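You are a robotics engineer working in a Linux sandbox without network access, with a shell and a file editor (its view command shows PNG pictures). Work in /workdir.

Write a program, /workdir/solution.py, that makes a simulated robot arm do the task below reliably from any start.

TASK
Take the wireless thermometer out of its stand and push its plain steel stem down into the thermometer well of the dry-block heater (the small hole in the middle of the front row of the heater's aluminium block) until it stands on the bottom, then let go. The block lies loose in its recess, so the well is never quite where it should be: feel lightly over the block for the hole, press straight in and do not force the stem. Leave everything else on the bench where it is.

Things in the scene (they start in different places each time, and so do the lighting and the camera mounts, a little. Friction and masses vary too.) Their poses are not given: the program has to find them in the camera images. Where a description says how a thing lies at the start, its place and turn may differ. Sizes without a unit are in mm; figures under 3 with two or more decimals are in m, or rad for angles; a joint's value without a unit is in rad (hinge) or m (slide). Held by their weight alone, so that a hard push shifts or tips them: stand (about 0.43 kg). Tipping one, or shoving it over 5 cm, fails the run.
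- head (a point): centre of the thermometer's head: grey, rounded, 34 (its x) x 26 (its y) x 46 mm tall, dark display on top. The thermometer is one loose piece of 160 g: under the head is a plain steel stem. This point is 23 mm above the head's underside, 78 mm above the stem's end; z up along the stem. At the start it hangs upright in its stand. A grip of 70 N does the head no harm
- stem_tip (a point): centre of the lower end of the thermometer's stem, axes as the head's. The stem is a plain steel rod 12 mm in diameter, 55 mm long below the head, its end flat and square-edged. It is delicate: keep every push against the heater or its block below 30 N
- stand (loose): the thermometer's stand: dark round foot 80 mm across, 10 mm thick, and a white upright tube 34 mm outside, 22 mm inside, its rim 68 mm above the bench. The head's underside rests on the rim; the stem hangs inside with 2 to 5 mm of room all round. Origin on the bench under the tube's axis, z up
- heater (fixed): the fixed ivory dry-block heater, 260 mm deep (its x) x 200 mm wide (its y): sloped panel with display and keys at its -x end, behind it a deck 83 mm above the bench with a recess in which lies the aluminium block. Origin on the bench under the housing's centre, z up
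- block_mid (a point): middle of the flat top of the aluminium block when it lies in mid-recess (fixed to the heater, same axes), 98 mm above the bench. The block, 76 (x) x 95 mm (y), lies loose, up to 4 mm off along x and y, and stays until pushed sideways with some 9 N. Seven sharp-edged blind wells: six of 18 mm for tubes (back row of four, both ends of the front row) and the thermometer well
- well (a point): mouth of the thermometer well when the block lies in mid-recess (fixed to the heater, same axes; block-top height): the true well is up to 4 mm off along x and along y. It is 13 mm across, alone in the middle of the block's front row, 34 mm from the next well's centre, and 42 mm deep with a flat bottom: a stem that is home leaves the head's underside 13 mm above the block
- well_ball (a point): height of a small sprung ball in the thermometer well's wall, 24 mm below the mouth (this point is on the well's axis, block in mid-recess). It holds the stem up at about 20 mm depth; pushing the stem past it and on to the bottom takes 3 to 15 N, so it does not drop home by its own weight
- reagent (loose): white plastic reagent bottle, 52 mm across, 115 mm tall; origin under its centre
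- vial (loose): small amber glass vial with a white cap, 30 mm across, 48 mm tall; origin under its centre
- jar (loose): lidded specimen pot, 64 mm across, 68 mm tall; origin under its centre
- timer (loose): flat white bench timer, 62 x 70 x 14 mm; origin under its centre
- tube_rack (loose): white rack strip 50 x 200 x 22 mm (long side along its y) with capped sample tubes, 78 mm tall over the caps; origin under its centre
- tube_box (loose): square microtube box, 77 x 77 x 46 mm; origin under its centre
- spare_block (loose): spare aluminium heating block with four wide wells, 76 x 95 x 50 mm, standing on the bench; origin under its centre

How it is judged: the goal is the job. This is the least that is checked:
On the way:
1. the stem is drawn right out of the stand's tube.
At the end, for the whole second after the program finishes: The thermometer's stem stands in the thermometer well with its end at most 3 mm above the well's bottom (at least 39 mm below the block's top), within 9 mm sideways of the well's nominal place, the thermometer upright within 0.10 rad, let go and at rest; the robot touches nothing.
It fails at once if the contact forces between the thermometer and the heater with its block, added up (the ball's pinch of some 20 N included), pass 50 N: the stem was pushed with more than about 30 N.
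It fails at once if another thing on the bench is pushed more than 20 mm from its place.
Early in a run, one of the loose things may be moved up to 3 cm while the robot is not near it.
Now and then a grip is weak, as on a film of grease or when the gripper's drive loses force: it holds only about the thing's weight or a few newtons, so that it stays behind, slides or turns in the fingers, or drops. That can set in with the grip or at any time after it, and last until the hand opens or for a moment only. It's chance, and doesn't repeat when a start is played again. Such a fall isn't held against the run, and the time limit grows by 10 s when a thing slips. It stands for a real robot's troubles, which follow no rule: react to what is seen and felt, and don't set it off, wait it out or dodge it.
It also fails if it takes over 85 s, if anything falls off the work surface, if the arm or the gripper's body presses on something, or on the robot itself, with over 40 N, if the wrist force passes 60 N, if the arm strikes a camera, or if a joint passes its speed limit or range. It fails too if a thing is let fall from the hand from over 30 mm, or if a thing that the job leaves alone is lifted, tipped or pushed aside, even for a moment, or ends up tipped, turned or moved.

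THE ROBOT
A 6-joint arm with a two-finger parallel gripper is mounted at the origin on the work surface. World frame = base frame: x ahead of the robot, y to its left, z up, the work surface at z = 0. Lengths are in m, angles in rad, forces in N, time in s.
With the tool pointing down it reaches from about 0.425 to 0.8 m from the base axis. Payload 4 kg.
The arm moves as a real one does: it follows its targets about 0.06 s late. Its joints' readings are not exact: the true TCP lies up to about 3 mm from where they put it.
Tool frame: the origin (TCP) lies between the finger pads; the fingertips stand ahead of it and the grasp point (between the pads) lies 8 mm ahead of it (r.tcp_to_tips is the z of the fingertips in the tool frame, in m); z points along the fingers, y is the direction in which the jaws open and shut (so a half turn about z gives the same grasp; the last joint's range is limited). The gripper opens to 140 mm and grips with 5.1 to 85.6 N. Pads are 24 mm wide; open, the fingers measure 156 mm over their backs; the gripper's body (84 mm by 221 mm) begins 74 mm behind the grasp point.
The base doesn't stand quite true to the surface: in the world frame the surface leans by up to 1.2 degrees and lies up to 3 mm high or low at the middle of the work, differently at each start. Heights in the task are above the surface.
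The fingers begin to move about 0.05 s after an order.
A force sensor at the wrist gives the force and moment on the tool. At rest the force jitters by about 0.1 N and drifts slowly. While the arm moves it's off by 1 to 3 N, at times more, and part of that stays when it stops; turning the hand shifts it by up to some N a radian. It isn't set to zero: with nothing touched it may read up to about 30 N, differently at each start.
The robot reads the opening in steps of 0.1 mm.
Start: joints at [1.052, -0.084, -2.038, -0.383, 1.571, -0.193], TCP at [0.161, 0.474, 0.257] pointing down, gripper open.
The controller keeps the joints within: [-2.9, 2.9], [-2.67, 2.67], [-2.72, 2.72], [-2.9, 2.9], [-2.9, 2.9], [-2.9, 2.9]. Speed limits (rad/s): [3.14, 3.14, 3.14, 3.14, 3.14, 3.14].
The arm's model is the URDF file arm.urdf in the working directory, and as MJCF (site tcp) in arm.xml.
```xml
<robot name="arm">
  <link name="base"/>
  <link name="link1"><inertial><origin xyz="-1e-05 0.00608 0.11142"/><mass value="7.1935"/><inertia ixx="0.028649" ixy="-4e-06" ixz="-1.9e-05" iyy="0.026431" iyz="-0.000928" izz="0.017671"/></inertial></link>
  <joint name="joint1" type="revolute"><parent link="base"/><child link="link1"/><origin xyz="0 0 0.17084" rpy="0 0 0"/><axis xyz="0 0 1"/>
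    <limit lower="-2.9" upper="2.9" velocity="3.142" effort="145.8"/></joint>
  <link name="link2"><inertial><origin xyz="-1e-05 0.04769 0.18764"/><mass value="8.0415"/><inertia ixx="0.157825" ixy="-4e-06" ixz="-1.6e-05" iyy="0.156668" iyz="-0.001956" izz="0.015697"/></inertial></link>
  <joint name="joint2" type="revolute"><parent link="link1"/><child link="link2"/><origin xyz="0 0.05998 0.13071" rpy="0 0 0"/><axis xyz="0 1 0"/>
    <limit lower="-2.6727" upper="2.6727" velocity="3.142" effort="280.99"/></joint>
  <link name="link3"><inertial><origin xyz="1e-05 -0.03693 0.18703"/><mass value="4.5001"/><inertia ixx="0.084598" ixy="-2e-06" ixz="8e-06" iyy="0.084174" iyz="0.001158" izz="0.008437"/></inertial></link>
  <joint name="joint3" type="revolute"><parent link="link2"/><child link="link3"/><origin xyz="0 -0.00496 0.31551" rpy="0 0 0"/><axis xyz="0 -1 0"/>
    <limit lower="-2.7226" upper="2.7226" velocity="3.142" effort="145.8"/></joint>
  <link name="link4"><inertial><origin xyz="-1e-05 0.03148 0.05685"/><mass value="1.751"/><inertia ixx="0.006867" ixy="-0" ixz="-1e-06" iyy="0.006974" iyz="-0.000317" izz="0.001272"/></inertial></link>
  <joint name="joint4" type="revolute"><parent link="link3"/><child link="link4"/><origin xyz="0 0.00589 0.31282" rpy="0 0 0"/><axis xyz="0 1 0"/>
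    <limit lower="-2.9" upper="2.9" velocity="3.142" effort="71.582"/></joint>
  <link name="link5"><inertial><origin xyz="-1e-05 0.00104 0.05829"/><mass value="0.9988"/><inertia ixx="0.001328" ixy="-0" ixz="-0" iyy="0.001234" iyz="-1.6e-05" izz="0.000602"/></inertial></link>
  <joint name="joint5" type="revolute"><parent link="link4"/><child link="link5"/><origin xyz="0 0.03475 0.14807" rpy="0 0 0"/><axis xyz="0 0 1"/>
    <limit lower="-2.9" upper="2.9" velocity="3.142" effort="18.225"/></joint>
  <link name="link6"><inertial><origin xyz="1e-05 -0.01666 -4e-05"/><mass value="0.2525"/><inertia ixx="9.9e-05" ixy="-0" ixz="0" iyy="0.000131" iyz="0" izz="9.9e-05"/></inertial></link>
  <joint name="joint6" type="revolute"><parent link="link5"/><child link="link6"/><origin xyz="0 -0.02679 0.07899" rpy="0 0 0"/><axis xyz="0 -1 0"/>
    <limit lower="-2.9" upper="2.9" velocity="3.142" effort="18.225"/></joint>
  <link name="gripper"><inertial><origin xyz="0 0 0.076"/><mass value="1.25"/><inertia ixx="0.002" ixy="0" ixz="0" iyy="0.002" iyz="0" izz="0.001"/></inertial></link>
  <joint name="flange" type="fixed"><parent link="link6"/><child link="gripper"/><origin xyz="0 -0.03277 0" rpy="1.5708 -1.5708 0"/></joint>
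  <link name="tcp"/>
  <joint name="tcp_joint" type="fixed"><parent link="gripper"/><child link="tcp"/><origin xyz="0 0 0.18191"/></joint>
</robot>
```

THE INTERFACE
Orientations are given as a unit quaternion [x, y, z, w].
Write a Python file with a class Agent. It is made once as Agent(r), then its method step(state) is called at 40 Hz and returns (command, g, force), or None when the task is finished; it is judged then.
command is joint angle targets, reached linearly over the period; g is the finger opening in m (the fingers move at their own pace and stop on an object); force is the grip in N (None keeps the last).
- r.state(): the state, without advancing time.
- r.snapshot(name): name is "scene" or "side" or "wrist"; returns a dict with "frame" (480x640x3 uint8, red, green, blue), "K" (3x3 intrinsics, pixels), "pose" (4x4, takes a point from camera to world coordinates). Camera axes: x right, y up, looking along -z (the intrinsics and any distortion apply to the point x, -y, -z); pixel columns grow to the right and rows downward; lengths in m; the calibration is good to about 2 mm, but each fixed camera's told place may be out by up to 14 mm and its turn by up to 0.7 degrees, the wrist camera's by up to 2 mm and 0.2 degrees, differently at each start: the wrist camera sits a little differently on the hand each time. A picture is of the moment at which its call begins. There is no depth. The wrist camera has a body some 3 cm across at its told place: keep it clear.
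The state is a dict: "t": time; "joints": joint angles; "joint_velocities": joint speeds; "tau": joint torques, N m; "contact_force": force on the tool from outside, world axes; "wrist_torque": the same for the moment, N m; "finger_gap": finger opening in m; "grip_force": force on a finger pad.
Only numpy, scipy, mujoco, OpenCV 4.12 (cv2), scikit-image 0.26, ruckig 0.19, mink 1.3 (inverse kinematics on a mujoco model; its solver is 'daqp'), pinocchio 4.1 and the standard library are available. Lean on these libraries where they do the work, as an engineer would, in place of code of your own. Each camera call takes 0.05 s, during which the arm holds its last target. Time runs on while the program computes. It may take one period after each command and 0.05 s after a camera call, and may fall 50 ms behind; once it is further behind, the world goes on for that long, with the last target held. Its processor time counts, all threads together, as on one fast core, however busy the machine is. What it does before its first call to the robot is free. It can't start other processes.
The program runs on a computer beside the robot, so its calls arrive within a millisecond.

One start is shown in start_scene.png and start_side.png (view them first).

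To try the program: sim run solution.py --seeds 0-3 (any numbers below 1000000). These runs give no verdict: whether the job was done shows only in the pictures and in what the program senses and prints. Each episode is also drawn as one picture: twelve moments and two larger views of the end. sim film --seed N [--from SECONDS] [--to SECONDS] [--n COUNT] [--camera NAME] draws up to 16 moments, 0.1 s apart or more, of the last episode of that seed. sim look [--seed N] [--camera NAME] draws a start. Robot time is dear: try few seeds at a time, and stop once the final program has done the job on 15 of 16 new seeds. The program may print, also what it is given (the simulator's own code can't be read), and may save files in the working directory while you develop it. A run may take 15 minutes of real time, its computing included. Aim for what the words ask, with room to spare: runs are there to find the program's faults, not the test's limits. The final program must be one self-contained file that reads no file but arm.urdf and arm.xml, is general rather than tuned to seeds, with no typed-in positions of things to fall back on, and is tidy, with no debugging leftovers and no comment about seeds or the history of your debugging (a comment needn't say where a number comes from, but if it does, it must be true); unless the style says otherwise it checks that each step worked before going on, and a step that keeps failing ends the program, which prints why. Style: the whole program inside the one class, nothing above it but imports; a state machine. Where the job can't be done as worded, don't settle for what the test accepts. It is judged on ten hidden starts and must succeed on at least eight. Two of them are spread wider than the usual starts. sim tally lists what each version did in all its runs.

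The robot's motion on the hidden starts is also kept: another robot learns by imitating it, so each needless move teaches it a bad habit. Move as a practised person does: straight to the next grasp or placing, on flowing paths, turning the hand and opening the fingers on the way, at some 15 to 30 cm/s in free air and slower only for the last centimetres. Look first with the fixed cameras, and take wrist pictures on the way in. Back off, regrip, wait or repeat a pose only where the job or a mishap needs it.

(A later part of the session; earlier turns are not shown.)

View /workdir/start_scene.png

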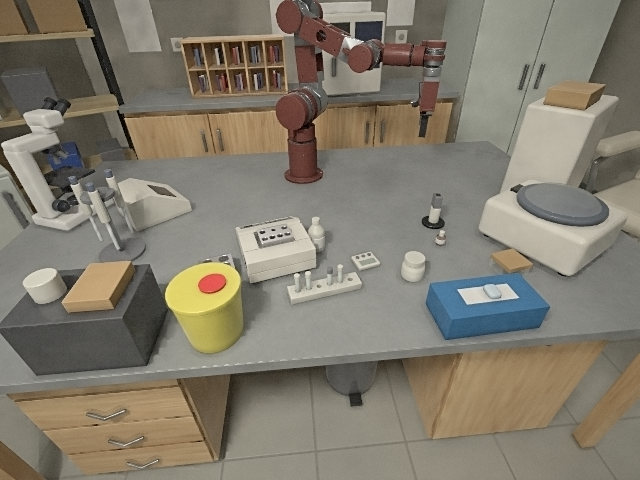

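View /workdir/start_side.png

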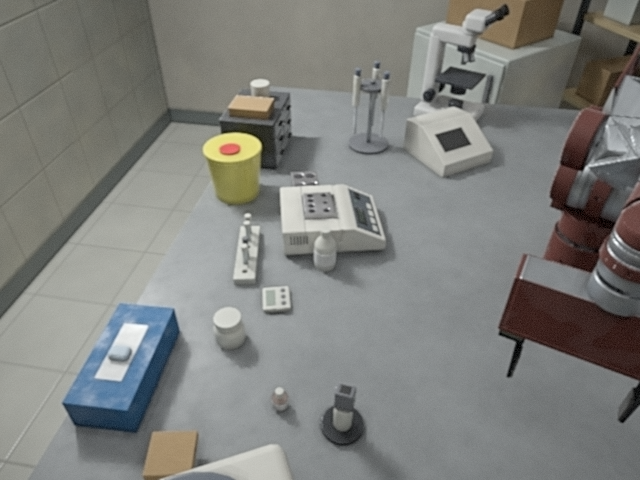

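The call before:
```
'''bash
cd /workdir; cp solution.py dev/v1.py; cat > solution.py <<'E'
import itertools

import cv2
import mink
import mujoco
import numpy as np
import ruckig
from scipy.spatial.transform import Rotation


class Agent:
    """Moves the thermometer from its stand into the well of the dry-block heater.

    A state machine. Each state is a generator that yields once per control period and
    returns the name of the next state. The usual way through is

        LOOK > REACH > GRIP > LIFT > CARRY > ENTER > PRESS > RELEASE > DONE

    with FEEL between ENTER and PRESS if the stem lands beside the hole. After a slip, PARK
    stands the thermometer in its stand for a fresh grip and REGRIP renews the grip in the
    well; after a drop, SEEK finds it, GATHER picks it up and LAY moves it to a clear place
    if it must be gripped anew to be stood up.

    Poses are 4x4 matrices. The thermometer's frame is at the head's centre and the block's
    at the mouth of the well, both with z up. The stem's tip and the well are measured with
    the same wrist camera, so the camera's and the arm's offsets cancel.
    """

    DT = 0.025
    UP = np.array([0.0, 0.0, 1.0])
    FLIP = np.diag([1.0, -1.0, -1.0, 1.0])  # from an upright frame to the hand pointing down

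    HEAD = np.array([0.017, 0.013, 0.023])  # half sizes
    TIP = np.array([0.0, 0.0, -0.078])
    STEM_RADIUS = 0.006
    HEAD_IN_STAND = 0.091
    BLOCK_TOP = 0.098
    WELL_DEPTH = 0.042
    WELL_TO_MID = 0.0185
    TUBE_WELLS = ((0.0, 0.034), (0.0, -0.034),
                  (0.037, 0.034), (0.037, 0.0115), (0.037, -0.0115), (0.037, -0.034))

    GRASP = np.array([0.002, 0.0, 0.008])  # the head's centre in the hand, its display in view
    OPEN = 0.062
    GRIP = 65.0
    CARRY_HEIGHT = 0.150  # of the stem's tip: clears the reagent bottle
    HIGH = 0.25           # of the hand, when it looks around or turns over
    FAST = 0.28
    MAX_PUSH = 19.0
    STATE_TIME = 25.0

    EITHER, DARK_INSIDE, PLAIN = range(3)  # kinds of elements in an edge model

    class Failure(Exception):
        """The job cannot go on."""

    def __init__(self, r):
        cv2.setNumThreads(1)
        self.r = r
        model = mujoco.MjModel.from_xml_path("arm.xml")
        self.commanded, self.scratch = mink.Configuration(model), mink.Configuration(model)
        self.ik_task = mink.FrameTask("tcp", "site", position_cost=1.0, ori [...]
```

```text
seed 12: ran (11.07 s, 0.17 s of it while the program computed)
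  peaks (forces smoothed over 0.04 s; joint_speed as a share of its limit): {'wrist_N': 12.63, 'joint_speed': 0.3}
    0.00 LOOK  gap 140.5 sq 0
    0.30 REACH  gap 140.5 sq 0
     1.93 head [597.57 280.26  90.75] axis [-0.    0.02] yaw 7.9 sup 0.70 0 11ms
     2.48 head [597.79 278.19  88.79] axis [0. 0.] yaw 8.5 sup 0.60 0 10ms
    3.35 GRIP  gap 61.9 sq 0
    3.65 LIFT  gap 25.8 sq 65
     4.12 held 10 [ 1.76 -0.52  6.87] axis [0.44 0.05] yaw 0.3 sup 1.00 [ 1.    0.92 -0.    0.45  1.15 -0.58 84.86] 11ms
    4.25 CARRY  gap 25.8 sq 65
     4.88 held 10 [ 2.22 -0.29  6.78] axis [-0.5  -0.43] yaw 0.4 sup 0.96 [ 1.    0.08  0.86  0.34  2.9   0.29 84.77] 3ms
     5.47 held 10 [ 2.22 -0.29  6.78] axis [-0.5  -0.43] yaw 0.4 sup 0.88 [ 1.    0.14  0.72  0.44  2.66  0.35 85.2 ] 7ms
     5.47 block [581.89 -54.86  98.16] axis [-0.56 -0.13] yaw -10.7 sup 0.97 0 12ms
     6.05 held 10 [ 2.22 -0.29  6.78] axis [-0.5  -0.43] yaw 0.4 sup 1.00 0 0ms
     6.05 block [581.04 -54.61  98.99] axis [-0.8   0.82] yaw -10.6 sup 0.95 0 8ms
    6.05 ENTER [ 1.54 -0.3  26.01] gap 25.8 sq 65
    7.40 PRESS [ 0.21 -0.13 -5.12] gap 25.8 sq 65
     8.20 held 10 [ 2.22 -0.29  6.78] axis [-0.5  -0.43] yaw 0.4 sup 1.00 0 8ms
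    8.95 RELEASE [  0.85  -0.12 -41.37] gap 25.8 sq 65
     9.45 inwell [581.29 -54.31 136.43] axis [-0.  0.] yaw -10.3 sup 1.00 40.5569595600199 11ms
    Done at 9.8 s: the thermometer stands on the bottom of the well.
seed 12 drawn, picture: /workdir/pics/film_29_12.png
seed 13: ran (10.67 s, 0.37 s of it while the program computed)
  peaks (forces smoothed over 0.04 s; joint_speed as a share of its limit): {'wrist_N': 11.41, 'joint_speed': 0.45}
    0.00 LOOK  gap 140.5 sq 0
    0.49 REACH  gap 140.5 sq 0
     1.52 head [406.07 234.78  93.33] axis [-0.02  0.04] yaw 20.8 sup 0.67 0 12ms
     2.09 head [405.05 233.58  94.53] axis [-0. -0.] yaw 20.4 sup 0.65 0 8ms
    2.82 GRIP  gap 61.9 sq 0
    3.12 LIFT  gap 25.8 sq 65
     3.59 held 10 [1.06 1.23 7.42] axis [1.32 0.  ] yaw -0.1 sup 1.00 [ 1.    2.03 -0.    0.66 -0.73  1.23 85.39] 8ms
    3.72 CARRY  gap 25.8 sq 65
     4.32 held 10 [1.3  1.06 7.51] axis [0.7  0.54] yaw 0.4 sup 0.96 [ 1.    0.18  0.83  0.6   0.35  0.32 85.5 ] 7ms
     5.07 held 10 [1.3  1.06 7.51] axis [0.7  0.54] yaw 0.4 sup 1.00 [ 1.    0.03  0.12  0.33 -1.32 -0.07 86.  ] 8ms
     5.07 block [635.2  -60.58  96.16] axis [ 0.75 -0.94] yaw -7.8 sup 0.98 0 15ms
     5.77 held 10 [1.3  1.06 7.51] axis [0.7  0.54] yaw 0.4 sup 1.00 0 3ms
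     5.77 block [634.11 -61.21  96.09] axis [ 0.26 -0.07] yaw -7.8 sup 0.98 0 4ms
    5.77 ENTER [-0.57  0.62 20.37] gap 25.8 sq 65
    7.04 PRESS [-0.02  0.08 -5.19] gap 25.8 sq 65
     7.84 held 10 [1.3  1.06 7.51] axis [0.7  0.54] yaw 0.4 sup 0.92 0 3ms
    8.54 RELEASE [  0.89  -0.04 -40.62] gap 25.8 sq 65
     9.04 inwell [635.66 -61.52 133.84] axis [0. 0.] yaw -7.6 sup 1.00 40.240177118361125 12ms
    Done at 9.4 s: the thermometer stands on the bottom of the well.
seed 13 drawn, picture: /workdir/pics/film_30_13.png
seed 14: ran (10.92 s, 0.05 s of it while the program computed)
  peaks (forces smoothed over 0.04 s; joint_speed as a share of its limit): {'wrist_N': 12.57, 'joint_speed': 0.31}
    0.00 LOOK  gap 140.5 sq 0
    0.17 REACH  gap 140.5 sq 0
     1.65 head [551.03 243.14  90.74] axis [0.   0.04] yaw 11.7 sup 0.62 0 15ms
     2.25 head [551.07 240.46  87.74] axis [-0. -0.] yaw 11.4 sup 0.68 0 7ms
    3.00 GRIP  gap 61.9 sq 0
    3.30 LIFT  gap 25.8 sq 65
     3.77 held 10 [1.17 0.01 8.8 ] axis [-0.07  0.01] yaw 0.1 sup 1.00 [ 1.    0.67 -0.    0.78  1.26 -0.   86.8 ] 8ms
    3.92 CARRY  gap 25.8 sq 65
     4.55 held 10 [1.63 0.25 8.02] axis [-0.31 -0.25] yaw 0.4 sup 1.00 [ 1.    0.17  0.97  0.72  2.05  0.59 86.01] 8ms
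     5.20 held 10 [1.63 0.25 8.02] axis [-0.31 -0.25] yaw 0.4 sup 0.83 [ 1.    0.15  0.61  0.74  1.91  0.79 86.22] 7ms
     5.20 block [616.5  -97.75  97.1 ] axis [-0.81 -0.13] yaw 12.8 sup 0.99 0 16ms
     5.75 held 10 [1.63 0.25 8.02] axis [-0.31 -0.25] yaw 0.4 sup 1.00 0 3ms
     5.75 block [615.58 -98.    97.55] axis [-0.99  0.31] yaw 12.7 sup 0.94 0 8ms
    5.75 ENTER [ 0.31  0.62 26.84] gap 25.8 sq 65
    7.12 PRESS [ 0.17 -0.04 -5.04] gap 25.8 sq 65
     7.92 held 10 [1.63 0.25 8.02] axis [-0.31 -0.25] yaw 0.4 sup 1.00 0 0ms
    8.80 RELEASE [  0.24  -0.17 -42.25] gap 25.8 sq 65
     9.30 inwell [615.6  -97.77 134.42] axis [-0.01 -0.  ] yaw 12.6 sup 1.00 41.12661997855127 8ms
    Done at 9.6 s: the thermometer stands on the bottom of the well.
seed 14 drawn, picture: /workdir/pics/film_31_14.png
seed 15: ran (16.64 s, 0.19 s of it while the program computed)
  peaks (forces smoothed over 0.04 s; joint_speed as a share of its limit): {'wrist_N': 13.08, 'joint_speed': 0.29}
    0.00 LOOK  gap 140.5 sq 0
    0.32 REACH  gap 140.5 sq 0
     2.02 head [611.93 226.75  92.63] axis [-0.02  0.01] yaw 41.2 sup 0.40 0 7ms
     2.72 head [613.11 223.5   92.12] axis [-0.01 -0.01] yaw 37.4 sup 0.53 0 8ms
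    3.57 GRIP  gap 61.9 sq 0
    3.87 LIFT  gap 25.8 sq 65
     4.34 held 10 [ 1.17 -1.86  8.97] axis [-0.24  0.04] yaw 0.4 sup 0.92 [ 1.    3.91  0.    0.97  1.49 -1.91 86.97] 7ms
    4.47 CARRY  gap 25.8 sq 65
     5.09 held 10 [ 1.49 -1.99  8.48] axis [-0.46  0.52] yaw 0.3 sup 1.00 [ 1.    0.06  0.91  0.86  2.11 -2.71 86.48] 8ms
     5.52 held 10 [ 1.49 -1.99  8.48] axis [-0.46  0.52] yaw 0.3 sup 0.92 [ 1.    0.18  0.66  0.85  1.94 -2.67 86.57] 12ms
     5.52 block [529.17 -55.34  86.53] axis [-1.33 -4.76] yaw -15.8 sup 0.56 0 19ms
     6.22 held 10 [ 1.49 -1.99  8.48] axis [-0.46  0.52] yaw 0.3 sup 1.00 0 4ms
     6.22 block None [np.float64(1.0), np.float64(0.32)]
    6.2 s: the last look at the stem and the well failed
     6.97 held 10 [ 1.08 -1.8   8.64] axis [0.33 0.39] yaw -0.0 sup 1.00 [ 1.    0.32  0.03  0.89  0.63 -2.34 86.64] 3ms
     7.29 held 10 [ 1.08 -1.8   8.64] axis [0.33 0.39] yaw -0.0 sup 1.00 [ 1.    0.03  0.04  0.87  1.07 -2.12 86.64] 8ms
     7.29 block [532.08 -50.56  94.14] axis [-0.25 -0.24] yaw -15.2 sup 0.96 0 12ms
     7.87 held 10 [ 1.08 -1.8   8.64] axis [0.33 0.39] yaw -0.0 sup 1.00 0 0ms
     7.87 block [532.08 -50.32  92.88] axis [-0.31 -0.35] yaw -15.2 sup 0.96 0 7ms
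    7.87 ENTER [-0.38  0.   25.18] gap 25.8 sq 65
    8.89 FEEL [0.87 0.05 0.51] gap 25.8 sq 65
     8.92 held 10 [ 1.08 -1.8   8.64] axis [0.33 0.39] yaw -0.0 sup 1.00 0 0ms
     12.84 held 10 [ 1.08 -1.8   8.64] axis [0.33 0.39] yaw -0.0 sup 1.00 0 3ms
    12.84 PRESS [-0.74 -0.9  -3.7 ] gap 25.8 sq 65
     13.74 held 10 [ 1.08 -1.8   8.64] axis [0.33 0.39] yaw -0.0 sup 1.00 0 4ms
    14.52 RELEASE [ -0.47  -0.57 -41.45] gap 25.8 sq 65
     15.02 inwell [533.19 -51.96 132.22] axis [-0.01  0.  ] yaw -15.1 sup 1.00 38.65895904519168 3ms
    Done at 15.3 s: the thermometer stands on the bottom of the well.
seed 15 drawn, picture: /workdir/pics/film_32_15.png
```

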